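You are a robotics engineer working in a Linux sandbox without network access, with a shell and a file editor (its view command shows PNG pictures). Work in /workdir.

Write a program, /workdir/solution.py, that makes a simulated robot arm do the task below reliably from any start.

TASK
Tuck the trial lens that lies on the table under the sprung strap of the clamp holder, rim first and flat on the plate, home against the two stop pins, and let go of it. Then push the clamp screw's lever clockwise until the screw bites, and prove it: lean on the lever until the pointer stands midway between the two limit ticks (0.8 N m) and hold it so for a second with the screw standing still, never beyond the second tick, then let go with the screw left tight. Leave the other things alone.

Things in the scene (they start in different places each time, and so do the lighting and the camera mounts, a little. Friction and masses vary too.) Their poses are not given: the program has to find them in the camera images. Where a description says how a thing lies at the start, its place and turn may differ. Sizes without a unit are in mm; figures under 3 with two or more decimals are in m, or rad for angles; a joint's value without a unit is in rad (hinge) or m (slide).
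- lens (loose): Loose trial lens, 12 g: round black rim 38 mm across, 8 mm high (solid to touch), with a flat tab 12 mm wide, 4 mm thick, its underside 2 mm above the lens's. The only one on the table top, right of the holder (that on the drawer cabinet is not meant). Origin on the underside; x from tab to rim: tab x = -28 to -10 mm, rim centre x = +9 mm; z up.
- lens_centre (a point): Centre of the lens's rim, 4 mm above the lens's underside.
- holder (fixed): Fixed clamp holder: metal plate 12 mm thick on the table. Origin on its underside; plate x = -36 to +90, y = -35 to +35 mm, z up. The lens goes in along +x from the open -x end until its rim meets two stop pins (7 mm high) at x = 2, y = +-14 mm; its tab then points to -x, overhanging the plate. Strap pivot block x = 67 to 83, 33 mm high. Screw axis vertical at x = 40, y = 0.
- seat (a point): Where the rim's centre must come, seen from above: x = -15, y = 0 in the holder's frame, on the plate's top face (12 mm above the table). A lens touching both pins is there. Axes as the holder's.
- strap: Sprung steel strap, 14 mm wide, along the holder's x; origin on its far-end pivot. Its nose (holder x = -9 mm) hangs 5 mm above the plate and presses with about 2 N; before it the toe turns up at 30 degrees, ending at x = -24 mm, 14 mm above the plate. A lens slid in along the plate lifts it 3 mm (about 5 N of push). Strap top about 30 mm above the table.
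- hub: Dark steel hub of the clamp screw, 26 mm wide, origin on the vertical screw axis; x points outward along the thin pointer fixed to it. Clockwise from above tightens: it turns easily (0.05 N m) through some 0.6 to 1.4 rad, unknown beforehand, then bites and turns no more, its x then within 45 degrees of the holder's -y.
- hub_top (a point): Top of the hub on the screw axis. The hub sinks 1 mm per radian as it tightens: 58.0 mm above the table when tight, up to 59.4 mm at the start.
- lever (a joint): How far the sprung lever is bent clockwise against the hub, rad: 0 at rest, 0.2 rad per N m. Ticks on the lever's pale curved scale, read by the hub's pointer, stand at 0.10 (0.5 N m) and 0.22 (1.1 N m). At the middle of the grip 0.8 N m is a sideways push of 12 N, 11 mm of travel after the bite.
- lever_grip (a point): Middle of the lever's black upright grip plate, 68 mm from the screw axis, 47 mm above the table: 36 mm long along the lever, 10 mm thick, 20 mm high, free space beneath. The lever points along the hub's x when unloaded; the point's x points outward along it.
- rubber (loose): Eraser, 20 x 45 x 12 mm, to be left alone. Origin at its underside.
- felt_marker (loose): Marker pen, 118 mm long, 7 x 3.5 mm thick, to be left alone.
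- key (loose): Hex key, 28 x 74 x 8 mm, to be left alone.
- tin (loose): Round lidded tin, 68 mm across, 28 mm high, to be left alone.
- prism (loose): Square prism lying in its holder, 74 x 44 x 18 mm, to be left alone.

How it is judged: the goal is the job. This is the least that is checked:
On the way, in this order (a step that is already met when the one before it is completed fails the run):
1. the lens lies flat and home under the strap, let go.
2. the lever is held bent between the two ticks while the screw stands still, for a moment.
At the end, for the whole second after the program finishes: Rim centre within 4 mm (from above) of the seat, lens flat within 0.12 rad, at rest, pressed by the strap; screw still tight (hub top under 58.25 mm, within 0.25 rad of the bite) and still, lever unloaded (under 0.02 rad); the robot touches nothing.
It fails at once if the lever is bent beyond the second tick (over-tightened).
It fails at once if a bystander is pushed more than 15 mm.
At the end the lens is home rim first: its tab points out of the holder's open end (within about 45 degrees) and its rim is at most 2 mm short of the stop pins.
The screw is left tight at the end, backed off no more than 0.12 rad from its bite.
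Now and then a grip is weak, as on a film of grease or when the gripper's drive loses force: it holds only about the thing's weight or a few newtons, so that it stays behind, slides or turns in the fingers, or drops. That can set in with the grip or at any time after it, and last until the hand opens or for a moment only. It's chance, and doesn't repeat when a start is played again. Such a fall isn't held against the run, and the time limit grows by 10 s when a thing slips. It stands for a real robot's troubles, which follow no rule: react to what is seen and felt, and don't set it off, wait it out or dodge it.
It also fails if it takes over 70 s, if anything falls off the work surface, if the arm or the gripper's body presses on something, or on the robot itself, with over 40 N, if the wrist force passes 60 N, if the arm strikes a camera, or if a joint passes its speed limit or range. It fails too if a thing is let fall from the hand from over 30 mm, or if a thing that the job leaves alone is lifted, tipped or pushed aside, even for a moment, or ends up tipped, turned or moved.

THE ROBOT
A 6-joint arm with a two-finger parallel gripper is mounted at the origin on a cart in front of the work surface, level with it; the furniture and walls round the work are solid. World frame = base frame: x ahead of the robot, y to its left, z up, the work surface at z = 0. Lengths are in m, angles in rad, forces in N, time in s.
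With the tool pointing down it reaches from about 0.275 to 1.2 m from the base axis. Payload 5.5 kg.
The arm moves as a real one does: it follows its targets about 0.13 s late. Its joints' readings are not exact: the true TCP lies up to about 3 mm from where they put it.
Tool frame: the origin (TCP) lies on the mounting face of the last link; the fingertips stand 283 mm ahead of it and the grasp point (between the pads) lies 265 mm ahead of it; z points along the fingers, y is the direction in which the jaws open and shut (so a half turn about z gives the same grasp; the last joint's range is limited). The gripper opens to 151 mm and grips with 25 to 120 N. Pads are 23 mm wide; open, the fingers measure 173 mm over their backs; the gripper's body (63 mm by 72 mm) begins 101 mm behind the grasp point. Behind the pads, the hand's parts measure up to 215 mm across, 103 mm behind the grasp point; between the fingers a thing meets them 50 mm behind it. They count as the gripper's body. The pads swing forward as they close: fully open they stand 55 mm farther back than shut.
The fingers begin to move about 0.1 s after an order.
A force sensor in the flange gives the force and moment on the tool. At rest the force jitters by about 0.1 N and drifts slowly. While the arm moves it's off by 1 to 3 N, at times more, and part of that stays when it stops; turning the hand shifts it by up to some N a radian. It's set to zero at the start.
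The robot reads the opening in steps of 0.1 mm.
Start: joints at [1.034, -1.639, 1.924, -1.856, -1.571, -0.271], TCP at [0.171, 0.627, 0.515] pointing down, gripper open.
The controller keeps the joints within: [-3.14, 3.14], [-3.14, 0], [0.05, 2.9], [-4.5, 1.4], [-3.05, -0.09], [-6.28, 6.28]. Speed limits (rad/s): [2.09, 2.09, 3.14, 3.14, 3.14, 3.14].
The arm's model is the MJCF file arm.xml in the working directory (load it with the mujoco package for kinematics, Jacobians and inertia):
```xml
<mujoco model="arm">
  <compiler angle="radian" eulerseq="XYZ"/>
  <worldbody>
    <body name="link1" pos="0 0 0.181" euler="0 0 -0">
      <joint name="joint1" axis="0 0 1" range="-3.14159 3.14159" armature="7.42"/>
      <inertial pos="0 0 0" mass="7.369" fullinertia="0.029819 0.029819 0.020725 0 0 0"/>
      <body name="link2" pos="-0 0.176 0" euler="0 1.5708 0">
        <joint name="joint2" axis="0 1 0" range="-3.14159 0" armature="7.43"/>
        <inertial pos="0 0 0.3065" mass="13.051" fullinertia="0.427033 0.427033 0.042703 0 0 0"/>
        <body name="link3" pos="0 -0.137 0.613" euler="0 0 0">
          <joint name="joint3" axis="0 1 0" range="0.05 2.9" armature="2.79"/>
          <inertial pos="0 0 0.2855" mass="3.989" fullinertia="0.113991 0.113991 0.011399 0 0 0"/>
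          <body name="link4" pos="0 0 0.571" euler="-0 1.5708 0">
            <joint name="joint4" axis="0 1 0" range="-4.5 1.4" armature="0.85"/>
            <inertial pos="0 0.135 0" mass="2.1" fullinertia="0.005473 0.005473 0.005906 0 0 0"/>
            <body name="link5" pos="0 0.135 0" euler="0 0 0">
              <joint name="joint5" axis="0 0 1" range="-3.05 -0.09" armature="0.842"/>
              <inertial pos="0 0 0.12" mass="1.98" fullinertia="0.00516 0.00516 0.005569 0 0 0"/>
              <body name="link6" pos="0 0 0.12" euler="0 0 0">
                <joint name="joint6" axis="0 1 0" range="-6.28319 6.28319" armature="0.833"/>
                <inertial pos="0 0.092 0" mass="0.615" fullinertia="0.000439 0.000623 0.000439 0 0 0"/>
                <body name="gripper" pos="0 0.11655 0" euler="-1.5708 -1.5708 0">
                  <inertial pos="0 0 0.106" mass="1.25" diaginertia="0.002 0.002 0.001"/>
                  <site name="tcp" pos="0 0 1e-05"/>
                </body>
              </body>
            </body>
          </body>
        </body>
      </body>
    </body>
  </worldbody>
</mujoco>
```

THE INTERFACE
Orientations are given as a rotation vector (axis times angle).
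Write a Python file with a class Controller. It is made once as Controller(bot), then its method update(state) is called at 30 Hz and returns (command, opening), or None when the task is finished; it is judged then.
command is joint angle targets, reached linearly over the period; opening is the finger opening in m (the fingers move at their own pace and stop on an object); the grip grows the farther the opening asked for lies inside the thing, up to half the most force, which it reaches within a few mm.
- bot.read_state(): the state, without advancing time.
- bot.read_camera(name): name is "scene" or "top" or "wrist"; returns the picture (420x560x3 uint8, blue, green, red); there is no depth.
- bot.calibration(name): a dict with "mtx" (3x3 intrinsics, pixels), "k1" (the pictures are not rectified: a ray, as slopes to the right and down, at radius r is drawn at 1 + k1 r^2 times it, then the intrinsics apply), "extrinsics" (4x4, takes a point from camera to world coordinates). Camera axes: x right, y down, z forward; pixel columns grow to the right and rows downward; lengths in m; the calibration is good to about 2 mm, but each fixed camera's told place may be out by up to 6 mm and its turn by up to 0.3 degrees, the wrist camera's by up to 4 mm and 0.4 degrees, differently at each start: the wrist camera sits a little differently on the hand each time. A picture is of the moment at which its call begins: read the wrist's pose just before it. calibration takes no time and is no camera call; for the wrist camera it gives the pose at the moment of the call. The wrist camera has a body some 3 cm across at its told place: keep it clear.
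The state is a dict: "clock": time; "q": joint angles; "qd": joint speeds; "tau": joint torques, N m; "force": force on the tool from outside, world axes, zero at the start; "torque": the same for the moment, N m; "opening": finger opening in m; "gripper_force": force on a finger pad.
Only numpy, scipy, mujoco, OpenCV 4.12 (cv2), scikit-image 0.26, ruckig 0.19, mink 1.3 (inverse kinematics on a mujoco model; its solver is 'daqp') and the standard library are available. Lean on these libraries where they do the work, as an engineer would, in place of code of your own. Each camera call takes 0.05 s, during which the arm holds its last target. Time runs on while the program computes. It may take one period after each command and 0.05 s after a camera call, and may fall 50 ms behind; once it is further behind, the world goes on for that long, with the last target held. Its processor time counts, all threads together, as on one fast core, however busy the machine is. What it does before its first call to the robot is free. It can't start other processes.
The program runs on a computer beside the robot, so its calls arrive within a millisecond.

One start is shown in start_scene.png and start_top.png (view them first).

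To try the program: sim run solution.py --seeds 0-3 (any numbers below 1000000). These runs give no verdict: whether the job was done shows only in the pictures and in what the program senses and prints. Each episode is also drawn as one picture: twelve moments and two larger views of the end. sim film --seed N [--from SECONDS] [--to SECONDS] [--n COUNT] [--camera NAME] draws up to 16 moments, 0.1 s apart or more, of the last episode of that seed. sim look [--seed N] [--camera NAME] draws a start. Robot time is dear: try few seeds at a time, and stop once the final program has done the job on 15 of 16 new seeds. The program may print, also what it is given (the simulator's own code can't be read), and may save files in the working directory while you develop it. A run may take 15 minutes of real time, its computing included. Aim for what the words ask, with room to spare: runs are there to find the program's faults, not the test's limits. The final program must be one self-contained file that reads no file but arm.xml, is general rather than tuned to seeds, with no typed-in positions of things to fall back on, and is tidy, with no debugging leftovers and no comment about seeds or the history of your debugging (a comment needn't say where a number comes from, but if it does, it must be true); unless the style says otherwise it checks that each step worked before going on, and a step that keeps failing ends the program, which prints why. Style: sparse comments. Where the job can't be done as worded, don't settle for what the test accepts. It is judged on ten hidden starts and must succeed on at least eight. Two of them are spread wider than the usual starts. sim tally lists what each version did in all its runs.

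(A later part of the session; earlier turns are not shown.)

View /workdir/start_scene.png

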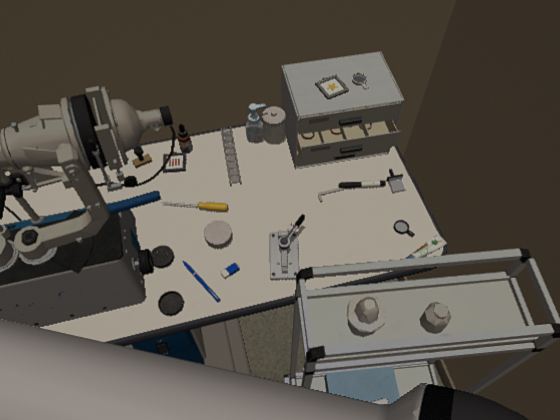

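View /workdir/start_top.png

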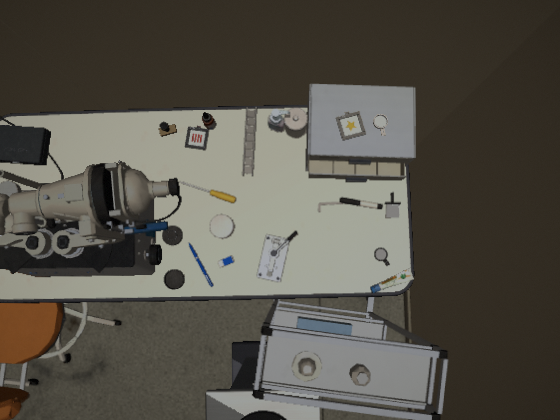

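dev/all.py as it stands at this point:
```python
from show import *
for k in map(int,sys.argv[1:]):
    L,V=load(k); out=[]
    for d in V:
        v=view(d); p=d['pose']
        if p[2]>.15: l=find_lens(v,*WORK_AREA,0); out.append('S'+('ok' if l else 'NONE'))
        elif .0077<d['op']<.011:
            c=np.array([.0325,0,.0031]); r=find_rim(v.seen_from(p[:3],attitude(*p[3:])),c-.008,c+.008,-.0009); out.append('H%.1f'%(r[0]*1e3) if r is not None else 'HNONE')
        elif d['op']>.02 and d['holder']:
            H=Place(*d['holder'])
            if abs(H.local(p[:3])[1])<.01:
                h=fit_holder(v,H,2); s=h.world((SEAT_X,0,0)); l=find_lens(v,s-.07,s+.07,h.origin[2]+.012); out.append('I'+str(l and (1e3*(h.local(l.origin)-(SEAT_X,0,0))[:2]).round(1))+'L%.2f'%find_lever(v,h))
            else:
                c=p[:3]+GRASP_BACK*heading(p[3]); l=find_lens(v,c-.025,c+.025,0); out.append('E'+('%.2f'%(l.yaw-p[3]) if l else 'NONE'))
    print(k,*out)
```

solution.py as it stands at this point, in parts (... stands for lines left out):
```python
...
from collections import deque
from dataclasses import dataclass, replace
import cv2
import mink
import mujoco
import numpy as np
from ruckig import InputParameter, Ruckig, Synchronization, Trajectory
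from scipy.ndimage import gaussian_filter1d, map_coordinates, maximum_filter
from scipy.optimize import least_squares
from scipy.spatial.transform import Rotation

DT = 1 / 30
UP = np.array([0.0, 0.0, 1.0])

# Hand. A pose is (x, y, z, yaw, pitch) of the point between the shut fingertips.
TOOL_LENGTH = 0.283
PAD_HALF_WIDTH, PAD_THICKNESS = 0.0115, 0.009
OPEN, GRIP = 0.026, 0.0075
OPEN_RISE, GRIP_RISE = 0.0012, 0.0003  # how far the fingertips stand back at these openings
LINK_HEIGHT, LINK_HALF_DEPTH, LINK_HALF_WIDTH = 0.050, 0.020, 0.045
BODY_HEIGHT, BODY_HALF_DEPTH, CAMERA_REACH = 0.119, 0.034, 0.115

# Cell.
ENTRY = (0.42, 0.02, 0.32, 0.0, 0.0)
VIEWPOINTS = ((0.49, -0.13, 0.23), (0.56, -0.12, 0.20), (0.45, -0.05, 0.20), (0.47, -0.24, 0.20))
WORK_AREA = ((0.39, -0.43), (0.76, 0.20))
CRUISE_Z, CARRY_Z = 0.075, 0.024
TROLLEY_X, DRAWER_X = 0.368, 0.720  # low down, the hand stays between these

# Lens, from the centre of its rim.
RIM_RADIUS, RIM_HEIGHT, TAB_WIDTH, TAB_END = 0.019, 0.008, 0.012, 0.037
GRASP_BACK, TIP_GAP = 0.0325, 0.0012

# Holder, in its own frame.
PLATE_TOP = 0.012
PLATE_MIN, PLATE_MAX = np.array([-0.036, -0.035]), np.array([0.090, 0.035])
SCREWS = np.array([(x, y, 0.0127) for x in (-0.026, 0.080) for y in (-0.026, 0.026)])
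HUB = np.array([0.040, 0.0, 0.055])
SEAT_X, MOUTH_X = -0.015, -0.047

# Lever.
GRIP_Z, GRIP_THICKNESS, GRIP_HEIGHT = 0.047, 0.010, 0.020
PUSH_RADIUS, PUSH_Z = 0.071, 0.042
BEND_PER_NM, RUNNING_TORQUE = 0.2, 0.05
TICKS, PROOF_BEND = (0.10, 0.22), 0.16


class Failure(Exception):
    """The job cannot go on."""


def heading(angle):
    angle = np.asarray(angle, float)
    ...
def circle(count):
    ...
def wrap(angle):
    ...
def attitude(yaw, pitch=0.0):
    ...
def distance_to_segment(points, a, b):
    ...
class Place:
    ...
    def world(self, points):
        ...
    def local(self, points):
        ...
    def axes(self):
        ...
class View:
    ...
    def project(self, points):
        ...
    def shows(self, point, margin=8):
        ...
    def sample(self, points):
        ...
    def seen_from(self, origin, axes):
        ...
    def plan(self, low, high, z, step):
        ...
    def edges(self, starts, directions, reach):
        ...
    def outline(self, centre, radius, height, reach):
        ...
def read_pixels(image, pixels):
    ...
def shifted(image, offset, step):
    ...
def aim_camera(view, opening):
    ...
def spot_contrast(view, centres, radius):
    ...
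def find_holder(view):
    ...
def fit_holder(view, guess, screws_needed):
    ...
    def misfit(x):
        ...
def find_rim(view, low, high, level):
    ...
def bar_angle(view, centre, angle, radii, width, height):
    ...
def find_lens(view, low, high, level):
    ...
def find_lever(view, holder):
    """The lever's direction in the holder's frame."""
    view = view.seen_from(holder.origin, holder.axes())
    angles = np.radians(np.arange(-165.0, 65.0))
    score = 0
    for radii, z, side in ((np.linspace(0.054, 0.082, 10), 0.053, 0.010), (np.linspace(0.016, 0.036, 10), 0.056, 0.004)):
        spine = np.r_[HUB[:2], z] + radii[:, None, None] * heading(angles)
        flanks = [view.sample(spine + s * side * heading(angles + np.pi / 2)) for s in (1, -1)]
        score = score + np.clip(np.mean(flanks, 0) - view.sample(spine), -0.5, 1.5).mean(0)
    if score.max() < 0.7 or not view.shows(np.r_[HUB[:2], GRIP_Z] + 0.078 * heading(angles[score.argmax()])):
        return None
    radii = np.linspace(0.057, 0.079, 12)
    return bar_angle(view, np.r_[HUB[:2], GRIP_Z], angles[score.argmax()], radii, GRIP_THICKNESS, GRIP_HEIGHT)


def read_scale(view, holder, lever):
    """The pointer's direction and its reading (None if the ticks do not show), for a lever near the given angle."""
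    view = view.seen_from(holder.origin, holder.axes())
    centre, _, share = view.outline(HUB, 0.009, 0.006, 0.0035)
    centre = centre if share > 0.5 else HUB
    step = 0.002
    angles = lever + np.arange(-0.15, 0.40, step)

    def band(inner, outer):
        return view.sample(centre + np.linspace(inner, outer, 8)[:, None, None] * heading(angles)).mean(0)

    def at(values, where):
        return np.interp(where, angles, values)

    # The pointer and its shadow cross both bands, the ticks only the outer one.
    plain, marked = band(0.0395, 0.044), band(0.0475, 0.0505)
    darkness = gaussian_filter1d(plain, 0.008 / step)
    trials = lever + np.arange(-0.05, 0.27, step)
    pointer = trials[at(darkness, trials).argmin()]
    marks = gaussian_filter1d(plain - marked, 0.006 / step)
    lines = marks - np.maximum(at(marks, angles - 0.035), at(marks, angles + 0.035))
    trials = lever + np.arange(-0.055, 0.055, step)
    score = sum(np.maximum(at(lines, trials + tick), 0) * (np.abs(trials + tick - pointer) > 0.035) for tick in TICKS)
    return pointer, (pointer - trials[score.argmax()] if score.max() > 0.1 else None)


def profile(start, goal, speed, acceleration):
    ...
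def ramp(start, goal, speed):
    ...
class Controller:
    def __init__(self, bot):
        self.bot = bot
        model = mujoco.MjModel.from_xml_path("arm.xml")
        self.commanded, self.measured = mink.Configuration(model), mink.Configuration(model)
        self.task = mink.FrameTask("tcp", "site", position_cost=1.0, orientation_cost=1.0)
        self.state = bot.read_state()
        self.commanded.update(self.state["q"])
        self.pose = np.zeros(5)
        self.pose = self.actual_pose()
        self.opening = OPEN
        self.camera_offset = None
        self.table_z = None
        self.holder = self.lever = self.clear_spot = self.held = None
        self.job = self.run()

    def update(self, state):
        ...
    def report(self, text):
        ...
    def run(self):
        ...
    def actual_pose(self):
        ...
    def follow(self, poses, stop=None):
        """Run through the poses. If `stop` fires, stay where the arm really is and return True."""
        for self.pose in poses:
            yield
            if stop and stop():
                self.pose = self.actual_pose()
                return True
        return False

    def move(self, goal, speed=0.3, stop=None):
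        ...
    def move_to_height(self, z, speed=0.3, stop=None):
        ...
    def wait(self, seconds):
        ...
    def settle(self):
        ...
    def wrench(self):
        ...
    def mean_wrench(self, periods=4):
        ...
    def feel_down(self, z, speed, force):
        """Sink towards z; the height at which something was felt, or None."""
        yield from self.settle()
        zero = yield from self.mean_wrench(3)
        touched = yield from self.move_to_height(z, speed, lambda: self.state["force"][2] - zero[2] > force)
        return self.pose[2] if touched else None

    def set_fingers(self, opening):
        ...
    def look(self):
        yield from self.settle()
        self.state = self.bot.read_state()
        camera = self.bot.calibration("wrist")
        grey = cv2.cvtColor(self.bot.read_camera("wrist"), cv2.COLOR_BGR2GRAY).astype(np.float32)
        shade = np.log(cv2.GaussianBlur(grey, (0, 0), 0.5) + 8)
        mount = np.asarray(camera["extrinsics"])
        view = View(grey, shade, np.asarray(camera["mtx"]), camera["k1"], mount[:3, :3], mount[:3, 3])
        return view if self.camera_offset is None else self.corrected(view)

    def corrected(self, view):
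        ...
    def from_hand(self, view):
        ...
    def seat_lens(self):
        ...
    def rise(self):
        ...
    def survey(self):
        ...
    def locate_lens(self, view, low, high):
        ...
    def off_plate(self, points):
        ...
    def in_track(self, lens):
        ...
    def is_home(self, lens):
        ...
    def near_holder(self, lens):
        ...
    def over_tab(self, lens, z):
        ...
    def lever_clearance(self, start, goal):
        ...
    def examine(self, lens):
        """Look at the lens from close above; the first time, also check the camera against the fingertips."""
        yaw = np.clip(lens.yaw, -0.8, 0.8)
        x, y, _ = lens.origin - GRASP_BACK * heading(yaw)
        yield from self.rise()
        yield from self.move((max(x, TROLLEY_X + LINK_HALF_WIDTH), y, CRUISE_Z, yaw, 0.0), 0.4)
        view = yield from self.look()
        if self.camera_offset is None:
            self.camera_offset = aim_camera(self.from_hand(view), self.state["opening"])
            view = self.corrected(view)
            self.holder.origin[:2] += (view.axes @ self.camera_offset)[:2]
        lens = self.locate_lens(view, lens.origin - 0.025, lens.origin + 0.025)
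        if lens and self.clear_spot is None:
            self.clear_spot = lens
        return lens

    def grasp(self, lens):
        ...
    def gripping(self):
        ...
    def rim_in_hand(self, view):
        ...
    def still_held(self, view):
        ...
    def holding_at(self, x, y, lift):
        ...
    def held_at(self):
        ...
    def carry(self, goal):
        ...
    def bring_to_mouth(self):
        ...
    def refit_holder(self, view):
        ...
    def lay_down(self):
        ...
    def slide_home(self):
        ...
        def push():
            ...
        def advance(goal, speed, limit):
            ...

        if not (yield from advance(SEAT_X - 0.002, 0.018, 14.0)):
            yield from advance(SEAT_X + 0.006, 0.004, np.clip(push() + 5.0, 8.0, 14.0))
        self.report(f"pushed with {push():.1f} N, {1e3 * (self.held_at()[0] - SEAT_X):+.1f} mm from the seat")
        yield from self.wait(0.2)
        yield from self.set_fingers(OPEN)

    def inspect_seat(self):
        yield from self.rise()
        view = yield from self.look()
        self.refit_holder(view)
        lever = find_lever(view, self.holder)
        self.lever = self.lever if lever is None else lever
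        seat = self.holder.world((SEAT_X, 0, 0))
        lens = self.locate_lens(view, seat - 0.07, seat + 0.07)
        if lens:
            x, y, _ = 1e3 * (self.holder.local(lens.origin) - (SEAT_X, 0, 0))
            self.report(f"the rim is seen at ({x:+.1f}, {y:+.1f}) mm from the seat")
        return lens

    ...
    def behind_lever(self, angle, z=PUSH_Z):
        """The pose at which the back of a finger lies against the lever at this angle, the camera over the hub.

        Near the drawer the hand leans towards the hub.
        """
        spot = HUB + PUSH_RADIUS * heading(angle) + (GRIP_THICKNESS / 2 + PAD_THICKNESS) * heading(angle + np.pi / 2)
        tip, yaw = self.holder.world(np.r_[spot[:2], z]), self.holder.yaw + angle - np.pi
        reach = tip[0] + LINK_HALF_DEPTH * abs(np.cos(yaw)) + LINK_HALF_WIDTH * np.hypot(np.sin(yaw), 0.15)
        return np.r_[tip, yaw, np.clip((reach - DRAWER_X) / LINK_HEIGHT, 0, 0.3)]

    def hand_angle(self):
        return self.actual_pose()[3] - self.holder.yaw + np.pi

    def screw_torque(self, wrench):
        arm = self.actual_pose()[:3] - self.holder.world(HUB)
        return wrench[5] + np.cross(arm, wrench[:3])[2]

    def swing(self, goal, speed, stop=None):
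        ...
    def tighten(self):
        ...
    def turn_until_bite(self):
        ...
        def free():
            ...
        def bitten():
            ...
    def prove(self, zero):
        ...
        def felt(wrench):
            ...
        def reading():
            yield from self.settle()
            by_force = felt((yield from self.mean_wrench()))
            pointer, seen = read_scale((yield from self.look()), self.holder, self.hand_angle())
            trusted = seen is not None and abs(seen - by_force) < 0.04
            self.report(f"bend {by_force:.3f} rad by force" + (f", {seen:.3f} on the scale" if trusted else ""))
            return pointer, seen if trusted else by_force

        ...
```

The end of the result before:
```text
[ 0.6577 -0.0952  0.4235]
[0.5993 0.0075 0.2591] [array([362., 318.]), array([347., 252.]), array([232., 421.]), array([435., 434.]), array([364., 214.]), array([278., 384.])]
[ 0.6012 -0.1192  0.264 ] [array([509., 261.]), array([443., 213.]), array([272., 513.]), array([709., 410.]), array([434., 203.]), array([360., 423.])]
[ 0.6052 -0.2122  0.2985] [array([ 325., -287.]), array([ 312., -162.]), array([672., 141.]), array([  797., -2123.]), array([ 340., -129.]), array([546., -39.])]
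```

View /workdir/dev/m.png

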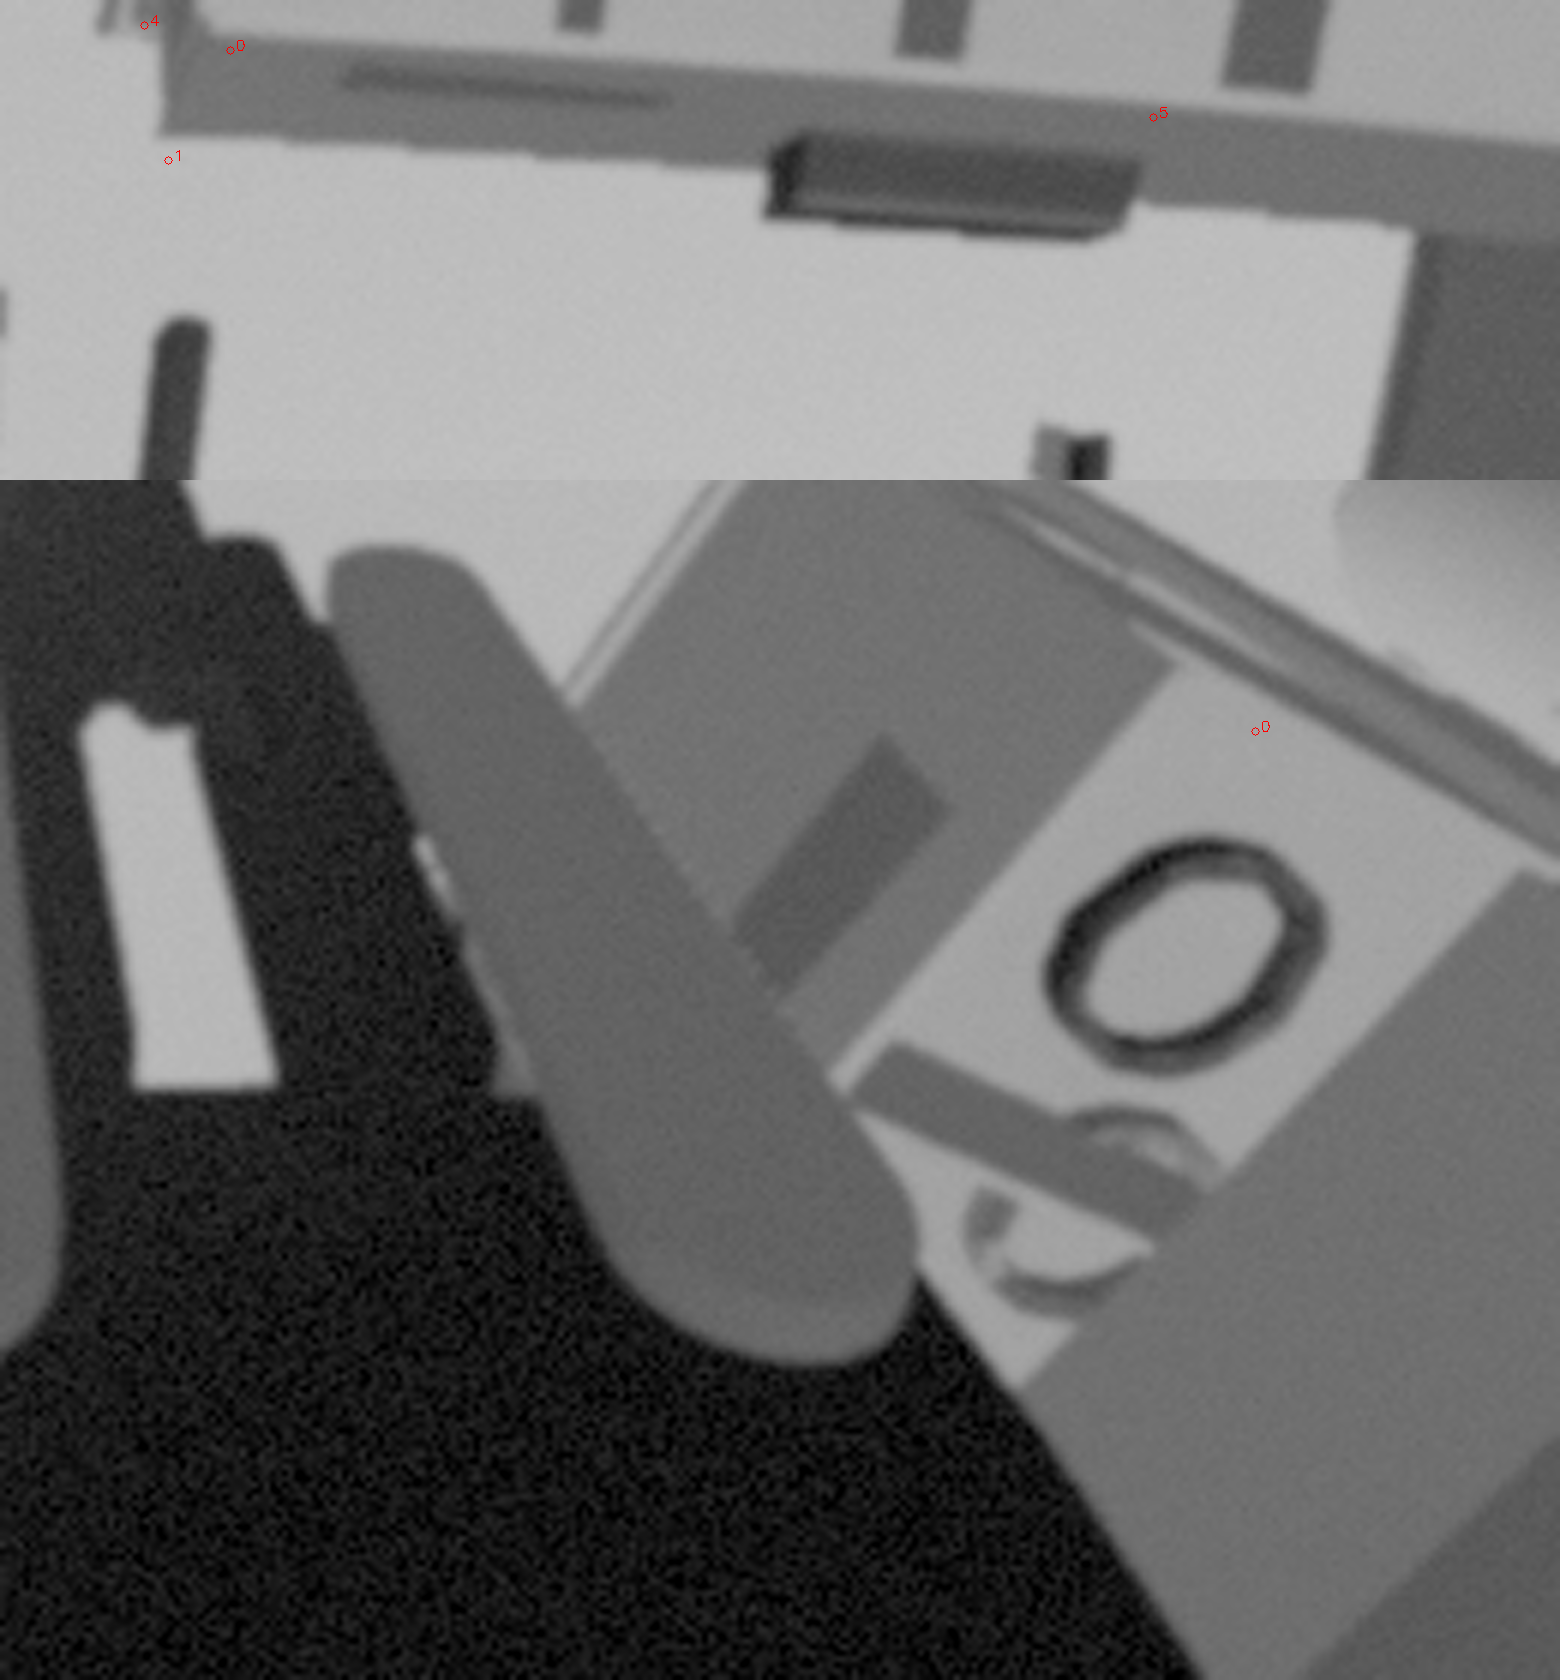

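```bash
cd /workdir; python - <<'E'
s=open('solution.py').read()
def rep(a,b):
    global s
    assert s.count(a)==1,a
    s=s.replace(a,b)
def between(a,b,new):
    global s
    i=s.index(a); j=s.index(b,i) if b else len(s); s=s[:i]+new+s[j:]
rep("TROLLEY_X, DRAWER_X = 0.368, 0.720  # low down, the hand stays between these\n",
"TROLLEY_X = 0.368  # low down, the hand stays ahead of this\nDRAWER_X, DRAWER_Y = 0.727, -0.125  # and out of the open drawer, beyond and right of this\n")
rep("0.050, 0.020, 0.045","0.050, 0.019, 0.043")
rep("max(x, TROLLEY_X + LINK_HALF_WIDTH)","max(x, TROLLEY_X + 0.05)")
between("        reach = tip[0]","    def hand_angle",'''        x, y, _ = Place(tip, yaw).world([(-LINK_HALF_DEPTH, side * LINK_HALF_WIDTH, 0) for side in (-1, 1)]).T
        overlap = np.minimum(x - DRAWER_X, 2 * (DRAWER_Y - y)).max()
        return np.r_[tip, yaw, np.clip(overlap / LINK_HEIGHT, 0, 0.3)]

''')
rep('''        arm = self.actual_pose()[:3] - self.holder.world(HUB)
''','''        pose = self.actual_pose()
        arm = pose[:3] + TOOL_LENGTH * attitude(*pose[3:])[:, 2] - self.holder.world(HUB)
''')
rep("TICKS, PROOF_BEND = (0.10, 0.22), 0.16\n","TICKS, PROOF_BEND = (0.10, 0.22), 0.16\nFINGER_GIVE = 0.026  # the angle by which the loaded lever trails the hand\n")
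rep("np.arange(-0.055, 0.055, step)","np.arange(-0.04, 0.04, step)")
between("            pointer, seen = read_scale(","        yield from self.settle()\n        bend =",'''            lever = self.hand_angle() + FINGER_GIVE
            pointer, seen = read_scale((yield from self.look()), self.holder, lever)
            by_travel = pointer - lever
            estimate = (by_force + by_travel) / 2
            trusted = seen is not None and abs(seen - estimate) < 0.035
            self.report(f"lever bent {by_force:.3f} rad by force, {by_travel:.3f} by travel, "
                        + (f"{seen:.3f} on the scale" if trusted else "ticks unreadable"))
            return pointer, seen if trusted else estimate

''')
rep("+ 0.078 * heading(angles[score.argmax()])","+ 0.068 * heading(angles[score.argmax()])")
rep('''    def inspect_seat(self):
        yield from self.rise()
''','''    def inspect_seat(self):
        yield from self.move_to_height(CRUISE_Z + 0.01)
''')
rep('UP = np.array([0.0, 0.0, 1.0])\n','')
open('solution.py','w').write(s)
E
cd dev; sed -i "s/'L%.2f'%find_lever(v,h)/' L'+str(find_lever(v,h))[:5]/" all.py; python all.py $(seq 5 19); cd ..; cat solution.py
```

```text
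5 Sok E0.00 H32.9 H33.1 H33.3 I[-0.  -0.2] L-0.96
6 Sok E-0.04 H32.5 H32.7 H32.8 I[0.2 0.2] L-0.11
7 Sok E0.00 H31.9 H31.9 H32.0 I[0.3 0.1] L-0.71
8 Sok E0.01 H31.8 H32.1 H32.2 I[-0.2 -0.1] L0.095
9 Sok E0.01 H32.7 H33.0 H32.8 I[ 0.1 -0.1] L-0.59
10 Sok Sok Sok E0.00 H32.2 H32.4 Sok E-0.01 H32.6 Sok E0.00 H32.5 H32.8 H32.7 I[0.4 0.1] L-0.47
11 Sok E-0.00 H32.3 H32.4 Sok E0.00 H33.0 H33.2 H33.2 I[ 0.  -0.4] L-0.10
12 Sok E0.01 H32.0 H32.1 H32.1 I[-32.6   0.5] LNone Sok I[-32.6   0.5] LNone H31.6 Sok E0.01 H32.4 H32.6 H32.6 I[-0.1 -0.1] L-0.43
13 Sok Sok Sok E0.02 H32.2 H32.5 H32.5 INone LNone Sok I[-28.6  -1.2] LNone H30.9 Sok E0.02 H32.5 H32.8 H32.8 I[0.1 0.2] L0.132
14 Sok Sok Sok Sok
15 Sok Sok E0.01 H32.3 H32.5 H32.6 I[0.2 0.1] L-0.11
16 Sok E0.00 H31.5 H31.5 H31.6 I[-0.   0.1] L-0.26
17 Sok E0.01 H32.0 H32.1 H32.1 I[-0.1 -0. ] L-0.68
18 Sok Sok E-0.01 H32.1 H32.4 H32.4 I[0.5 0.2] L-0.48
19 Sok Sok E0.01 H32.2 H32.5 H32.5 I[-0.1  0.2] L0.131
"""Tuck the trial lens under the clamp's strap, then tighten and prove the clamp screw."""
from collections import deque
from dataclasses import dataclass, replace

import cv2
import mink
import mujoco
import numpy as np
from ruckig import InputParameter, Ruckig, Synchronization, Trajectory
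from scipy.ndimage import gaussian_filter1d, map_coordinates, maximum_filter
from scipy.optimize import least_squares
from scipy.spatial.transform import Rotation

DT = 1 / 30

# Hand. A pose is (x, y, z, yaw, pitch) of the point between the shut fingertips.
TOOL_LENGTH = 0.283
PAD_HALF_WIDTH, PAD_THICKNESS = 0.0115, 0.009
OPEN, GRIP = 0.026, 0.0075
OPEN_RISE, GRIP_RISE = 0.0012, 0.0003  # how far the fingertips stand back at these openings
LINK_HEIGHT, LINK_HALF_DEPTH, LINK_HALF_WIDTH = 0.050, 0.019, 0.043
BODY_HEIGHT, BODY_HALF_DEPTH, CAMERA_REACH = 0.119, 0.034, 0.115

# Cell.
ENTRY = (0.42, 0.02, 0.32, 0.0, 0.0)
VIEWPOINTS = ((0.49, -0.13, 0.23), (0.56, -0.12, 0.20), (0.45, -0.05, 0.20), (0.47, -0.24, 0.20))
WORK_AREA = ((0.39, -0.43), (0.76, 0.20))
CRUISE_Z, CARRY_Z = 0.075, 0.024
TROLLEY_X = 0.368  # low down, the hand stays ahead of this
DRAWER_X, DRAWER_Y = 0.727, -0.125  # and out of the open drawer, beyond and right of this

# Lens, from the centre of its rim.
RIM_RADIUS, RIM_HEIGHT, TAB_WIDTH, TAB_END = 0.019, 0.008, 0.012, 0.037
GRASP_BACK, TIP_GAP = 0.0325, 0.0012

# Holder, in its own frame.
PLATE_TOP = 0.012
PLATE_MIN, PLATE_MAX = np.array([-0.036, -0.035]), np.array([0.090, 0.035])
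SCREWS = np.array([(x, y, 0.0127) for x in (-0.026, 0.080) for y in (-0.026, 0.026)])
HUB = np.array([0.040, 0.0, 0.055])
SEAT_X, MOUTH_X = -0.015, -0.047

# Lever.
GRIP_Z, GRIP_THICKNESS, GRIP_HEIGHT = 0.047, 0.010, 0.020
PUSH_RADIUS, PUSH_Z = 0.071, 0.042
BEND_PER_NM, RUNNING_TORQUE = 0.2, 0.05
TICKS, PROOF_BEND = (0.10, 0.22), 0.16
FINGER_GIVE = 0.026  # the angle by which the loaded lever trails the hand


class Failure(Exception):
    """The job cannot go on."""


def heading(angle):
    angle = np.asarray(angle, float)
    return np.stack([np.cos(angle), np.sin(angle), np.zeros_like(angle)], -1)


def circle(count):
    return heading(np.arange(count) * 2 * np.pi / count)


def wrap(angle):
    return (angle + np.pi) % (2 * np.pi) - np.pi


def attitude(yaw, pitch=0.0):
    return Rotation.from_euler("ZY", [yaw, pitch]).as_matrix()


def distance_to_segment(points, a, b):
    along = np.clip((points - a) @ (b - a) / max((b - a) @ (b - a), 1e-12), 0, 1)
    return np.linalg.norm(points - a - along[..., None] * (b - a), axis=-1)


@dataclass
class Place:
    """A level frame: origin and turn about the vertical."""
    origin: np.ndarray
    yaw: float

    def world(self, points):
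        return self.origin + np.asarray(points) @ self.axes().T

    def local(self, points):
        return (np.asarray(points) - self.origin) @ self.axes()

    def axes(self):
        c, s = np.cos(self.yaw), np.sin(self.yaw)
        return np.array([[c, -s, 0], [s, c, 0], [0, 0, 1]])


@dataclass
class View:
    """A picture with its camera; `shade` is log brightness, so shadows leave contrasts unchanged."""
    grey: np.ndarray
    shade: np.ndarray
    mtx: np.ndarray
    k1: float
    axes: np.ndarray
    origin: np.ndarray

    def project(self, points):
        p = (points - self.origin) @ self.axes
        slope = p[..., :2] / np.maximum(p[..., 2:], 1e-3)
        gain = 1 + self.k1 * np.minimum((slope ** 2).sum(-1, keepdims=True), 4)
        return slope * gain * self.mtx.diagonal()[:2] + self.mtx[:2, 2]

    def shows(self, point, margin=8):
        pixel = self.project(point)
        return np.all(pixel > margin) and np.all(pixel < np.array(self.grey.shape[::-1]) - margin)

    def sample(self, points):
        return read_pixels(self.shade, self.project(points))

    def seen_from(self, origin, axes):
        return replace(self, axes=axes.T @ self.axes, origin=(self.origin - origin) @ axes)

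    def plan(self, low, high, z, step):
        """The level plane at height z as an image, and the point that each of its cells shows."""
        x, y = np.meshgrid(np.arange(low[0], high[0], step), np.arange(low[1], high[1], step), indexing="ij")
        points = np.dstack([x, y, np.full_like(x, z)])
        pixels = self.project(points).astype(np.float32)
        return cv2.remap(self.shade, pixels, None, cv2.INTER_LINEAR, borderMode=cv2.BORDER_REPLICATE), points

    def edges(self, starts, directions, reach):
        """How far from each start, along its direction, dark turns to light; and how sharply."""
        steps = np.arange(-reach, reach, 0.0002)
        profile = self.sample(starts[:, None] + steps[:, None] * directions[:, None])
        rise = cv2.GaussianBlur(np.gradient(profile, axis=1), (11, 1), 2.0)
        return steps[rise.argmax(1)], rise.max(1) * 5

    def outline(self, centre, radius, height, reach):
        """Fit a dark upright cylinder: its centre, its radius and the share of its outline that fits."""
        rays = circle(48)
        for _ in range(2):
            sight = self.origin - centre
            radii = radius + np.abs(rays @ sight) / sight[2] * height / 2
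            offsets, rise = self.edges(centre + radii[:, None] * rays, rays, reach)
            design = np.c_[rays[:, :2], np.ones(len(rays))]
            weight = np.clip(rise / max(np.median(rise), 0.07), 0, 1)
            fit = least_squares(lambda x: (design @ x - offsets * 1e3) * weight, np.zeros(3),
                                lambda x: design * weight[:, None], loss="cauchy", f_scale=0.3)
            centre = centre + np.r_[fit.x[:2] / 1e3, 0]
        return centre, radius + fit.x[2] / 1e3, np.mean((np.abs(fit.fun) < 0.5) & (weight > 0.5))


def read_pixels(image, pixels):
    return map_coordinates(image, [pixels[..., 1], pixels[..., 0]], order=1, mode="nearest")


def shifted(image, offset, step):
    return np.roll(image, tuple(-np.round(offset[:2] / step).astype(int)), (0, 1))


def aim_camera(view, opening):
    """The camera's sideways offset that puts the pads where they are seen. `view` is in the hand's frame."""
    inner, front = opening / 2, PAD_HALF_WIDTH - 0.0007
    run = np.linspace(0, 1, 8)[:, None]
    borders = [((front, side * (inner + 0.0015), OPEN_RISE) + run * (0, side * 0.004, 0), (0, -1)) for side in (-1, 1)]
    borders.append(((front, inner, 0.006) + run * (0, 0, 0.012), (1, 0)))
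    borders.append(((front - 0.003, -inner, OPEN_RISE) + run * (-0.012, 0, 0), (-1, 0)))
    pixels = np.concatenate([view.project(points) for points, _ in borders])
    outward = np.repeat([normal for _, normal in borders], len(run), axis=0)
    shift = np.zeros(2)
    for image, span, step in ((view.shade, 12, 0.5), (view.grey, 1.2, 0.1)):
        trials = shift + np.mgrid[-span:span:step, -span:span:step].reshape(2, -1).T
        at = pixels + trials[:, None]
        contrast = read_pixels(image, at + outward) - read_pixels(image, at - outward)
        shift = trials[contrast.mean(1).argmax()]
    if np.median(read_pixels(view.shade, pixels + shift + 2 * outward)
                 - read_pixels(view.shade, pixels + shift - 2 * outward)) < 0.5:
        raise Failure("the fingertips cannot be made out in the wrist camera")
    depth = (np.array([front, 0, 0]) - view.origin) @ view.axes[:, 2]
    return np.r_[-shift * depth / view.mtx[0, 0], 0]


def spot_contrast(view, centres, radius):
    around = view.sample(centres[..., None, :] + radius * circle(8))
    within = view.sample(centres[..., None, :] + 0.3 * radius * circle(4))
    return np.sort(around, -1)[..., 1] - within.mean(-1)


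def find_holder(view):
    """Search the work area for the plate's four dark screw heads and the hub."""
    step = 0.0012
    plan, points = view.plan(*WORK_AREA, SCREWS[0, 2], step)
    plan = cv2.GaussianBlur(plan, (0, 0), 1.0)
    spots = np.min([shifted(plan, 0.0065 * ray, step) for ray in circle(8)], 0) - plan
    peaks = (spots == maximum_filter(spots, 7)) & (spots > 0.1)
    found = points[peaks][np.argsort(-spots[peaks])[:40]]
    guesses = []
    for i, j in zip(*np.triu_indices(4, 1)):
        model, seen = SCREWS[j] - SCREWS[i], found[None] - found[:, None]
        for a, b in np.argwhere(np.abs(np.linalg.norm(seen, axis=-1) - np.linalg.norm(model)) < 0.004):
            yaw = wrap(np.arctan2(seen[a, b, 1], seen[a, b, 0]) - np.arctan2(model[1], model[0]))
            middle = Place(np.zeros(3), yaw).world((SCREWS[i] + SCREWS[j]) / 2)
            guesses.append(Place((found[a] + found[b]) / 2 - middle, yaw))
    if not guesses:
        return None
    score = np.clip(spot_contrast(view, np.array([g.world(SCREWS) for g in guesses]), 0.0065), 0, 0.6).sum(1)
    score += np.clip(spot_contrast(view, np.array([g.world(HUB) for g in guesses]), 0.013), 0, 0.6)
    return next(filter(None, (fit_holder(view, guesses[i], 3) for i in np.argsort(-score)[:3])), None)


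def fit_holder(view, guess, screws_needed):
    """Refine the holder's place from its screw heads. Its origin comes out at the table's height."""
    nearby = np.c_[np.mgrid[-0.008:0.0081:0.001, -0.008:0.0081:0.001].reshape(2, -1).T, np.zeros(289)]
    screws = guess.world(SCREWS)
    shift = nearby[np.clip(spot_contrast(view, screws + nearby[:, None], 0.0065), 0, 1).sum(1).argmax()]
    fits = [view.outline(screw + shift, 0.0037, 0.0, 0.0026) for screw in screws]
    good = [i for i, (centre, radius, share) in enumerate(fits)
            if share > 0.7 and 0.0024 < radius < 0.0046 and view.shows(centre)]
    if len(good) < screws_needed:
        return None
    pixels = view.project(np.array([fits[i][0] for i in good]))

    def misfit(x):
        return (view.project(Place(x[:3], x[3]).world(SCREWS[good])) - pixels).ravel()

    fit = least_squares(misfit, np.r_[guess.origin + shift, guess.yaw], x_scale=0.001)
    if np.abs(fit.fun).max() > 1.0 or abs(fit.x[2]) > 0.012 or abs(fit.x[3] - guess.yaw) > 0.06:
        return None
    sight = Place(fit.x[:3], fit.x[3]).world((SEAT_X, 0, PLATE_TOP)) - view.origin
    return Place(fit.x[:3] + sight * (guess.origin[2] - fit.x[2]) / sight[2], fit.x[3])


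def find_rim(view, low, high, level):
    """The centre of the dark ring within a box, for a lens lying at the given level."""
    step, margin = 0.0012, 22
    plan, points = view.plan(np.subtract(low, margin * step), np.add(high, margin * step), level + RIM_HEIGHT / 2, step)
    score = np.zeros_like(plan)
    for ray in circle(20):
        inside, inner, outer, outside = (shifted(plan, r * ray, step) for r in (0.0125, 0.0171, 0.0183, 0.0235))
        score += np.clip(np.minimum(inside, outside) - np.minimum(inner, outer), -0.2, 0.45) / 20
    score, points = score[margin:-margin, margin:-margin], points[margin:-margin, margin:-margin]
    if score.max() < 0.2:
        return None
    centre, radius, share = view.outline(points.reshape(-1, 3)[score.argmax()], RIM_RADIUS, RIM_HEIGHT, 0.0035)
    return centre if share > 0.4 and abs(radius - RIM_RADIUS) < 0.0025 else None


def bar_angle(view, centre, angle, radii, width, height):
    """Refine the direction of a dark bar that points away from `centre`."""
    for _ in range(2):
        across = np.tile(heading(angle + np.pi / 2), (len(radii), 1))
        spine = centre + radii[:, None] * heading(angle)
        sight = view.origin - spine.mean(0)
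        half_width = (width + height * abs(across[0] @ sight) / sight[2]) / 2
        left, right = (view.edges(spine + s * half_width * across, s * across, 0.0045)[0] for s in (1, -1))
        angle += np.median((left - right) / 2 / radii)
    return float(wrap(angle))


def find_lens(view, low, high, level):
    centre = find_rim(view, low, high, level)
    if centre is None:
        return None
    angles = np.arange(180) * np.pi / 90
    radii = np.linspace(0.023, 0.034, 8)
    spine = centre + radii[:, None, None] * heading(angles)
    strip = {y: view.sample(spine + y * heading(angles + np.pi / 2)) for y in (-0.010, -0.004, 0.004, 0.010)}
    contrast = np.minimum(strip[-0.010] - strip[-0.004], strip[0.010] - strip[0.004]).mean(0)
    if contrast.max() < 0.2:
        return None
    return Place(centre, wrap(bar_angle(view, centre, angles[contrast.argmax()], radii, TAB_WIDTH, 0.004) + np.pi))


def find_lever(view, holder):
    """The lever's direction in the holder's frame."""
    view = view.seen_from(holder.origin, holder.axes())
    angles = np.radians(np.arange(-165.0, 65.0))
    score = 0
    for radii, z, side in ((np.linspace(0.054, 0.082, 10), 0.053, 0.010), (np.linspace(0.016, 0.036, 10), 0.056, 0.004)):
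        spine = np.r_[HUB[:2], z] + radii[:, None, None] * heading(angles)
        flanks = [view.sample(spine + s * side * heading(angles + np.pi / 2)) for s in (1, -1)]
        score = score + np.clip(np.mean(flanks, 0) - view.sample(spine), -0.5, 1.5).mean(0)
    if score.max() < 0.7 or not view.shows(np.r_[HUB[:2], GRIP_Z] + 0.068 * heading(angles[score.argmax()])):
        return None
    radii = np.linspace(0.057, 0.079, 12)
    return bar_angle(view, np.r_[HUB[:2], GRIP_Z], angles[score.argmax()], radii, GRIP_THICKNESS, GRIP_HEIGHT)


def read_scale(view, holder, lever):
    """The pointer's direction and its reading (None if the ticks do not show), for a lever near the given angle."""
    view = view.seen_from(holder.origin, holder.axes())
    centre, _, share = view.outline(HUB, 0.009, 0.006, 0.0035)
    centre = centre if share > 0.5 else HUB
    step = 0.002
    angles = lever + np.arange(-0.15, 0.40, step)

    def band(inner, outer):
        return view.sample(centre + np.linspace(inner, outer, 8)[:, None, None] * heading(angles)).mean(0)

    def at(values, where):
        return np.interp(where, angles, values)

    # The pointer and its shadow cross both bands, the ticks only the outer one.
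    plain, marked = band(0.0395, 0.044), band(0.0475, 0.0505)
    darkness = gaussian_filter1d(plain, 0.008 / step)
    trials = lever + np.arange(-0.05, 0.27, step)
    pointer = trials[at(darkness, trials).argmin()]
    marks = gaussian_filter1d(plain - marked, 0.006 / step)
< truncated lines 320-496 >
...ewpoint in VIEWPOINTS:
            yield from self.move((*viewpoint, 0.0, 0.0), 0.4)
            view = yield from self.look()
            self.holder = self.holder or find_holder(view)
            lens = self.holder and self.locate_lens(view, *WORK_AREA)
            if lens:
                break
        else:
            raise Failure(f"the {'lens' if self.holder else 'holder'} cannot be found")
        if self.lever is None:
            self.lever = find_lever(view, self.holder)
        if self.lever is None:
            yield from self.move((*self.holder.world((-0.03, 0, 0.16)), 0.0, 0.0), 0.4)
            self.lever = find_lever((yield from self.look()), self.holder)
        if self.lever is None:
            raise Failure("the lever cannot be found")
        return lens

    def locate_lens(self, view, low, high):
        """The lens, its origin at the rim's centre, on the table or on the plate."""
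        table = self.holder.origin[2]
        lens = find_lens(view, low, high, table)
        if lens is None or self.off_plate(lens.origin) < RIM_RADIUS:
            raised = find_lens(view, low, high, table + PLATE_TOP)
            if raised and self.off_plate(raised.origin) < 0:
                return raised
        return lens

    def off_plate(self, points):
        """The least distance of the points from the plate, seen from above; negative over it."""
        local = self.holder.local(points)[..., :2]
        beyond = np.maximum(PLATE_MIN - local, local - PLATE_MAX)
        return np.min(np.linalg.norm(np.maximum(beyond, 0), axis=-1) + np.minimum(beyond.max(-1), 0))

    def in_track(self, lens):
        x, y, z = self.holder.local(lens.origin)
        return z > PLATE_TOP and x < SEAT_X + 0.004 and abs(y) < 0.008 and abs(wrap(lens.yaw - self.holder.yaw)) < 0.5

    def is_home(self, lens):
        return self.in_track(lens) and np.linalg.norm(self.holder.local(lens.origin)[:2] - (SEAT_X, 0)) < 0.0013

    def near_holder(self, lens):
        return self.off_plate(lens.origin) < RIM_RADIUS + 0.001 or self.off_plate(lens.world((-TAB_END, 0, 0))) < 0.006

    def over_tab(self, lens, z):
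        pose = np.r_[lens.world((-GRASP_BACK, 0, 0))[:2], z, lens.yaw, 0.0]
        if pose[0] + min(-BODY_HALF_DEPTH, CAMERA_REACH * np.cos(lens.yaw)) < TROLLEY_X - 0.006:
            raise Failure("the lens lies too close to the trolley to be gripped")
        return pose

    def lever_clearance(self, start, goal):
        lever = self.holder.world(HUB + np.linspace(-0.01, 0.086, 12)[:, None] * heading(self.lever))
        return distance_to_segment(lever[:, :2], start[:2], goal[:2]).min()

    def examine(self, lens):
        """Look at the lens from close above; the first time, also check the camera against the fingertips."""
        yaw = np.clip(lens.yaw, -0.8, 0.8)
        x, y, _ = lens.origin - GRASP_BACK * heading(yaw)
        yield from self.rise()
        yield from self.move((max(x, TROLLEY_X + 0.05), y, CRUISE_Z, yaw, 0.0), 0.4)
        view = yield from self.look()
        if self.camera_offset is None:
            self.camera_offset = aim_camera(self.from_hand(view), self.state["opening"])
            view = self.corrected(view)
            self.holder.origin[:2] += (view.axes @ self.camera_offset)[:2]
        lens = self.locate_lens(view, lens.origin - 0.025, lens.origin + 0.025)
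        if lens and self.clear_spot is None:
            self.clear_spot = lens
        return lens

    def grasp(self, lens):
        """Grip the tab across its width, just clear of the surface, and note how the lens sits in the hand."""
        over = self.over_tab(lens, CRUISE_Z)
        to_lever = self.lever_clearance(over, over)
        if to_lever < 0.02:
            raise Failure("the lens lies under the lever")
        yield from self.move(over)
        floor, touch = lens.origin[2] - RIM_HEIGHT / 2, None
        if to_lever < 0.05 or self.off_plate(over[:3]) < 0.03:
            yield from self.move_to_height(0.062 if to_lever < 0.05 else 0.03, 0.2)
            touch = yield from self.feel_down(floor + 0.004, 0.015, 3.0)
        if touch is None:
            yield from self.move_to_height(floor + 0.004, 0.2)
        if self.table_z is None:
            touch = touch or (yield from self.feel_down(-0.008, 0.004, 2.0))
            if touch is None or touch > 0.004:
                raise Failure("the fingers did not reach the table beside the lens")
            self.table_z = self.holder.origin[2] = touch + OPEN_RISE
        elif touch is None:
            touch = yield from self.feel_down(floor + TIP_GAP - GRIP_RISE, 0.01, 3.0)
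        if touch is not None:
            yield from self.move_to_height(touch + OPEN_RISE + TIP_GAP - GRIP_RISE)
        yield from self.set_fingers(GRIP)
        self.held = np.array([GRASP_BACK, 0, RIM_HEIGHT / 2 - TIP_GAP + GRIP_RISE])
        self.held = self.rim_in_hand((yield from self.look()))
        return self.held is not None and abs(self.held[1]) < 0.004

    def gripping(self):
        opening = self.state["opening"]
        return opening < TAB_WIDTH + 0.002 and (opening > GRIP + 0.0005 or self.state["gripper_force"] > 1.0)

    def rim_in_hand(self, view):
        if not self.gripping():
            return None
        return find_rim(self.from_hand(view), self.held - 0.008, self.held + 0.008, self.held[2] - RIM_HEIGHT / 2)

    def still_held(self, view):
        rim = self.rim_in_hand(view)
        return rim is not None and np.linalg.norm(rim - self.held) < 0.0012

    def holding_at(self, x, y, lift):
        """The pose that puts the rim at (x, y) of the holder, its front edge `lift` above the plate.

        Near the trolley the hand leans forward about that edge, and levels as it goes in.
        """
        edge = self.holder.world((x + RIM_RADIUS, y, PLATE_TOP + lift))
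        in_hand = self.held + (RIM_RADIUS, 0, -RIM_HEIGHT / 2)
        upright = edge - attitude(self.holder.yaw) @ in_hand
        lean = (TROLLEY_X + BODY_HALF_DEPTH - upright[0]) / BODY_HEIGHT
        lean = max(0.0, min(lean, (SEAT_X - 0.005 - x) / BODY_HEIGHT))
        return np.r_[edge - attitude(self.holder.yaw, lean) @ in_hand, self.holder.yaw, lean]

    def held_at(self):
        """Where the held lens is: the inverse of holding_at."""
        edge = self.pose[:3] + attitude(*self.pose[3:]) @ (self.held + (RIM_RADIUS, 0, -RIM_HEIGHT / 2))
        return self.holder.local(edge) - (RIM_RADIUS, 0, PLATE_TOP)

    def carry(self, goal):
        """Go low, so that a slip does no harm, unless the lever is in the way."""
        if abs(goal[3] - self.pose[3]) > 1.2:
            yield from self.rise()
            yield from self.move(np.r_[self.pose[:3], goal[3], 0.0])
        if self.lever_clearance(self.pose, goal) < 0.04:
            yield from self.rise()
            yield from self.move(np.r_[goal[:2], CRUISE_Z, goal[3:]])
        yield from self.move(goal)

    def bring_to_mouth(self):
        """Lift the lens and land its rim on the plate's open end. False as soon as it has moved in the fingers."""
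        yield from self.move_to_height(self.table_z + CARRY_Z, 0.15)
        if not self.still_held((yield from self.look())):
            return False
        side = np.sign(self.held_at()[1])
        yield from self.carry(self.holding_at(MOUTH_X - 0.002, side * 0.04, 0.011))
        if not self.gripping():
            return False
        yield from self.move(self.holding_at(MOUTH_X - 0.002, 0, 0.006))
        view = yield from self.look()
        if not self.still_held(view):
            return False
        self.refit_holder(view)
        yield from self.move(self.holding_at(MOUTH_X, 0, 0.002))
        yield from self.feel_down(self.pose[2] - 0.0028, 0.004, 1.0)
        return self.gripping()

    def refit_holder(self, view):
        self.holder = fit_holder(view, self.holder, 2)
        if self.holder is None:
            raise Failure("the holder's screw heads cannot be made out")

    def lay_down(self):
        """Put the lens, if still in the hand, back where it first lay, and open. Returns where to look for it."""
        goal = self.over_tab(self.clear_spot, self.table_z + CARRY_Z)
        away = np.linalg.norm(goal[:2] - self.pose[:2]) > 0.03
        if away and self.gripping():
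            x, y, _ = self.held_at()
            if abs(y) < 0.03 and MOUTH_X < x < 0:
                yield from self.move(self.pose + np.r_[(MOUTH_X - x) * heading(self.holder.yaw), 0, 0], 0.03)
            yield from self.move_to_height(self.table_z + CARRY_Z + 0.012, 0.1)
            yield from self.carry(np.r_[goal[:2], self.pose[2], goal[3:]])
            yield from self.move(goal)
        carried = self.gripping()
        if carried:
            yield from self.feel_down(self.table_z + TIP_GAP + 0.001, 0.02, 3.0)
        yield from self.set_fingers(OPEN)
        return self.clear_spot if carried or not away else None

    def slide_home(self):
        """Slide the held lens along the plate until the pins stop it, and let go."""
        x, _, lift = self.held_at()
        lift += 0.0004
        yield from self.move(self.holding_at(min(x, SEAT_X - 0.003), 0, lift), 0.01)
        zero = yield from self.mean_wrench(3)

        def push():
            return (zero[:3] - self.state["force"]) @ heading(self.holder.yaw)

        def advance(goal, speed, limit):
            path = (self.holding_at(at, 0, lift) for at in ramp(self.held_at()[0], goal, speed))
            return self.follow(path, lambda: push() > limit or not self.gripping())

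        if not (yield from advance(SEAT_X - 0.002, 0.018, 14.0)):
            yield from advance(SEAT_X + 0.006, 0.004, np.clip(push() + 5.0, 8.0, 14.0))
        self.report(f"pushed with {push():.1f} N, {1e3 * (self.held_at()[0] - SEAT_X):+.1f} mm from the seat")
        yield from self.wait(0.2)
        yield from self.set_fingers(OPEN)

    def inspect_seat(self):
        yield from self.move_to_height(CRUISE_Z + 0.01)
        view = yield from self.look()
        self.refit_holder(view)
        lever = find_lever(view, self.holder)
        self.lever = self.lever if lever is None else lever
        seat = self.holder.world((SEAT_X, 0, 0))
        lens = self.locate_lens(view, seat - 0.07, seat + 0.07)
        if lens:
            x, y, _ = 1e3 * (self.holder.local(lens.origin) - (SEAT_X, 0, 0))
            self.report(f"the rim is seen at ({x:+.1f}, {y:+.1f}) mm from the seat")
        return lens

    # The screw

    def behind_lever(self, angle, z=PUSH_Z):
        """The pose at which the back of a finger lies against the lever at this angle, the camera over the hub.

        Near the drawer the hand leans towards the hub.
        """
        spot = HUB + PUSH_RADIUS * heading(angle) + (GRIP_THICKNESS / 2 + PAD_THICKNESS) * heading(angle + np.pi / 2)
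        tip, yaw = self.holder.world(np.r_[spot[:2], z]), self.holder.yaw + angle - np.pi
        x, y, _ = Place(tip, yaw).world([(-LINK_HALF_DEPTH, side * LINK_HALF_WIDTH, 0) for side in (-1, 1)]).T
        overlap = np.minimum(x - DRAWER_X, 2 * (DRAWER_Y - y)).max()
        return np.r_[tip, yaw, np.clip(overlap / LINK_HEIGHT, 0, 0.3)]

    def hand_angle(self):
        return self.actual_pose()[3] - self.holder.yaw + np.pi

    def screw_torque(self, wrench):
        pose = self.actual_pose()
        arm = pose[:3] + TOOL_LENGTH * attitude(*pose[3:])[:, 2] - self.holder.world(HUB)
        return wrench[5] + np.cross(arm, wrench[:3])[2]

    def swing(self, goal, speed, stop=None):
        start = self.pose[3] - self.holder.yaw + np.pi
        return (yield from self.follow(map(self.behind_lever, ramp(start, goal, speed)), stop))

    def tighten(self):
        self.opening = 0.0
        start = self.lever + 0.13
        yield from self.move(self.behind_lever(start, CRUISE_Z))
        yield from self.move(self.behind_lever(start, 0.063))
        if (yield from self.feel_down(self.behind_lever(start)[2], 0.025, 4.0)) is not None:
            raise Failure("the fingers met something beside the lever")
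        for _ in range(4):
            bite = yield from self.prove((yield from self.turn_until_bite()))
            if bite is not None:
                break
            self.report("the screw is still turning")
        else:
            raise Failure("the screw does not take the load")
        yield from self.swing(bite + 0.08, 0.25)
        yield from self.rise()
        rest = find_lever((yield from self.look()), self.holder)
        if rest is None or abs(rest - bite) > 0.1:
            raise Failure("the lever is not seen at rest where the screw bit")
        self.report(f"the lever rests {rest - bite:+.3f} rad from the bite")

    def turn_until_bite(self):
        """Sweep the lever round until the torque rises far more steeply than the sensor drifts.

        Returns the sensor's zero, from the free turning just before the bite.
        """
        recent = deque(maxlen=12)

        def free():
            return np.mean(list(recent)[:4], axis=0)

        def bitten():
            recent.append(self.wrench())
            return self.screw_torque(recent[-1] - free()) > 0.27

        if not (yield from self.swing(np.radians(-150), 0.35, bitten)):
            raise Failure("the screw did not bite")
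        return free()

    def prove(self, zero):
        """Lean on the lever until the pointer is midway between the ticks, and hold.

        Returns the angle at which the screw bit, or None if it turns out not to have bitten.
        """
        def felt(wrench):
            return BEND_PER_NM * (self.screw_torque(wrench - zero) + RUNNING_TORQUE)

        def reading():
            yield from self.settle()
            by_force = felt((yield from self.mean_wrench()))
            lever = self.hand_angle() + FINGER_GIVE
            pointer, seen = read_scale((yield from self.look()), self.holder, lever)
            by_travel = pointer - lever
            estimate = (by_force + by_travel) / 2
            trusted = seen is not None and abs(seen - estimate) < 0.035
            self.report(f"lever bent {by_force:.3f} rad by force, {by_travel:.3f} by travel, "
                        + (f"{seen:.3f} on the scale" if trusted else "ticks unreadable"))
            return pointer, seen if trusted else estimate

        yield from self.settle()
        bend = felt((yield from self.mean_wrench()))
        for _ in range(6):
            if bend < 0.03:
                return None
            goal = self.hand_angle() - (PROOF_BEND - bend)
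            yield from self.swing(goal, 0.15, lambda: felt(self.wrench()) > TICKS[1] - 0.015)
            pointer, bend = yield from reading()
            if abs(bend - PROOF_BEND) < 0.01:
                yield from self.wait(1.2)
                after, held = yield from reading()
                if abs(after - pointer) < 0.015 and abs(held - bend) < 0.015:
                    return after
                bend = held
        raise Failure("the screw did not stand still under the proof load")
```

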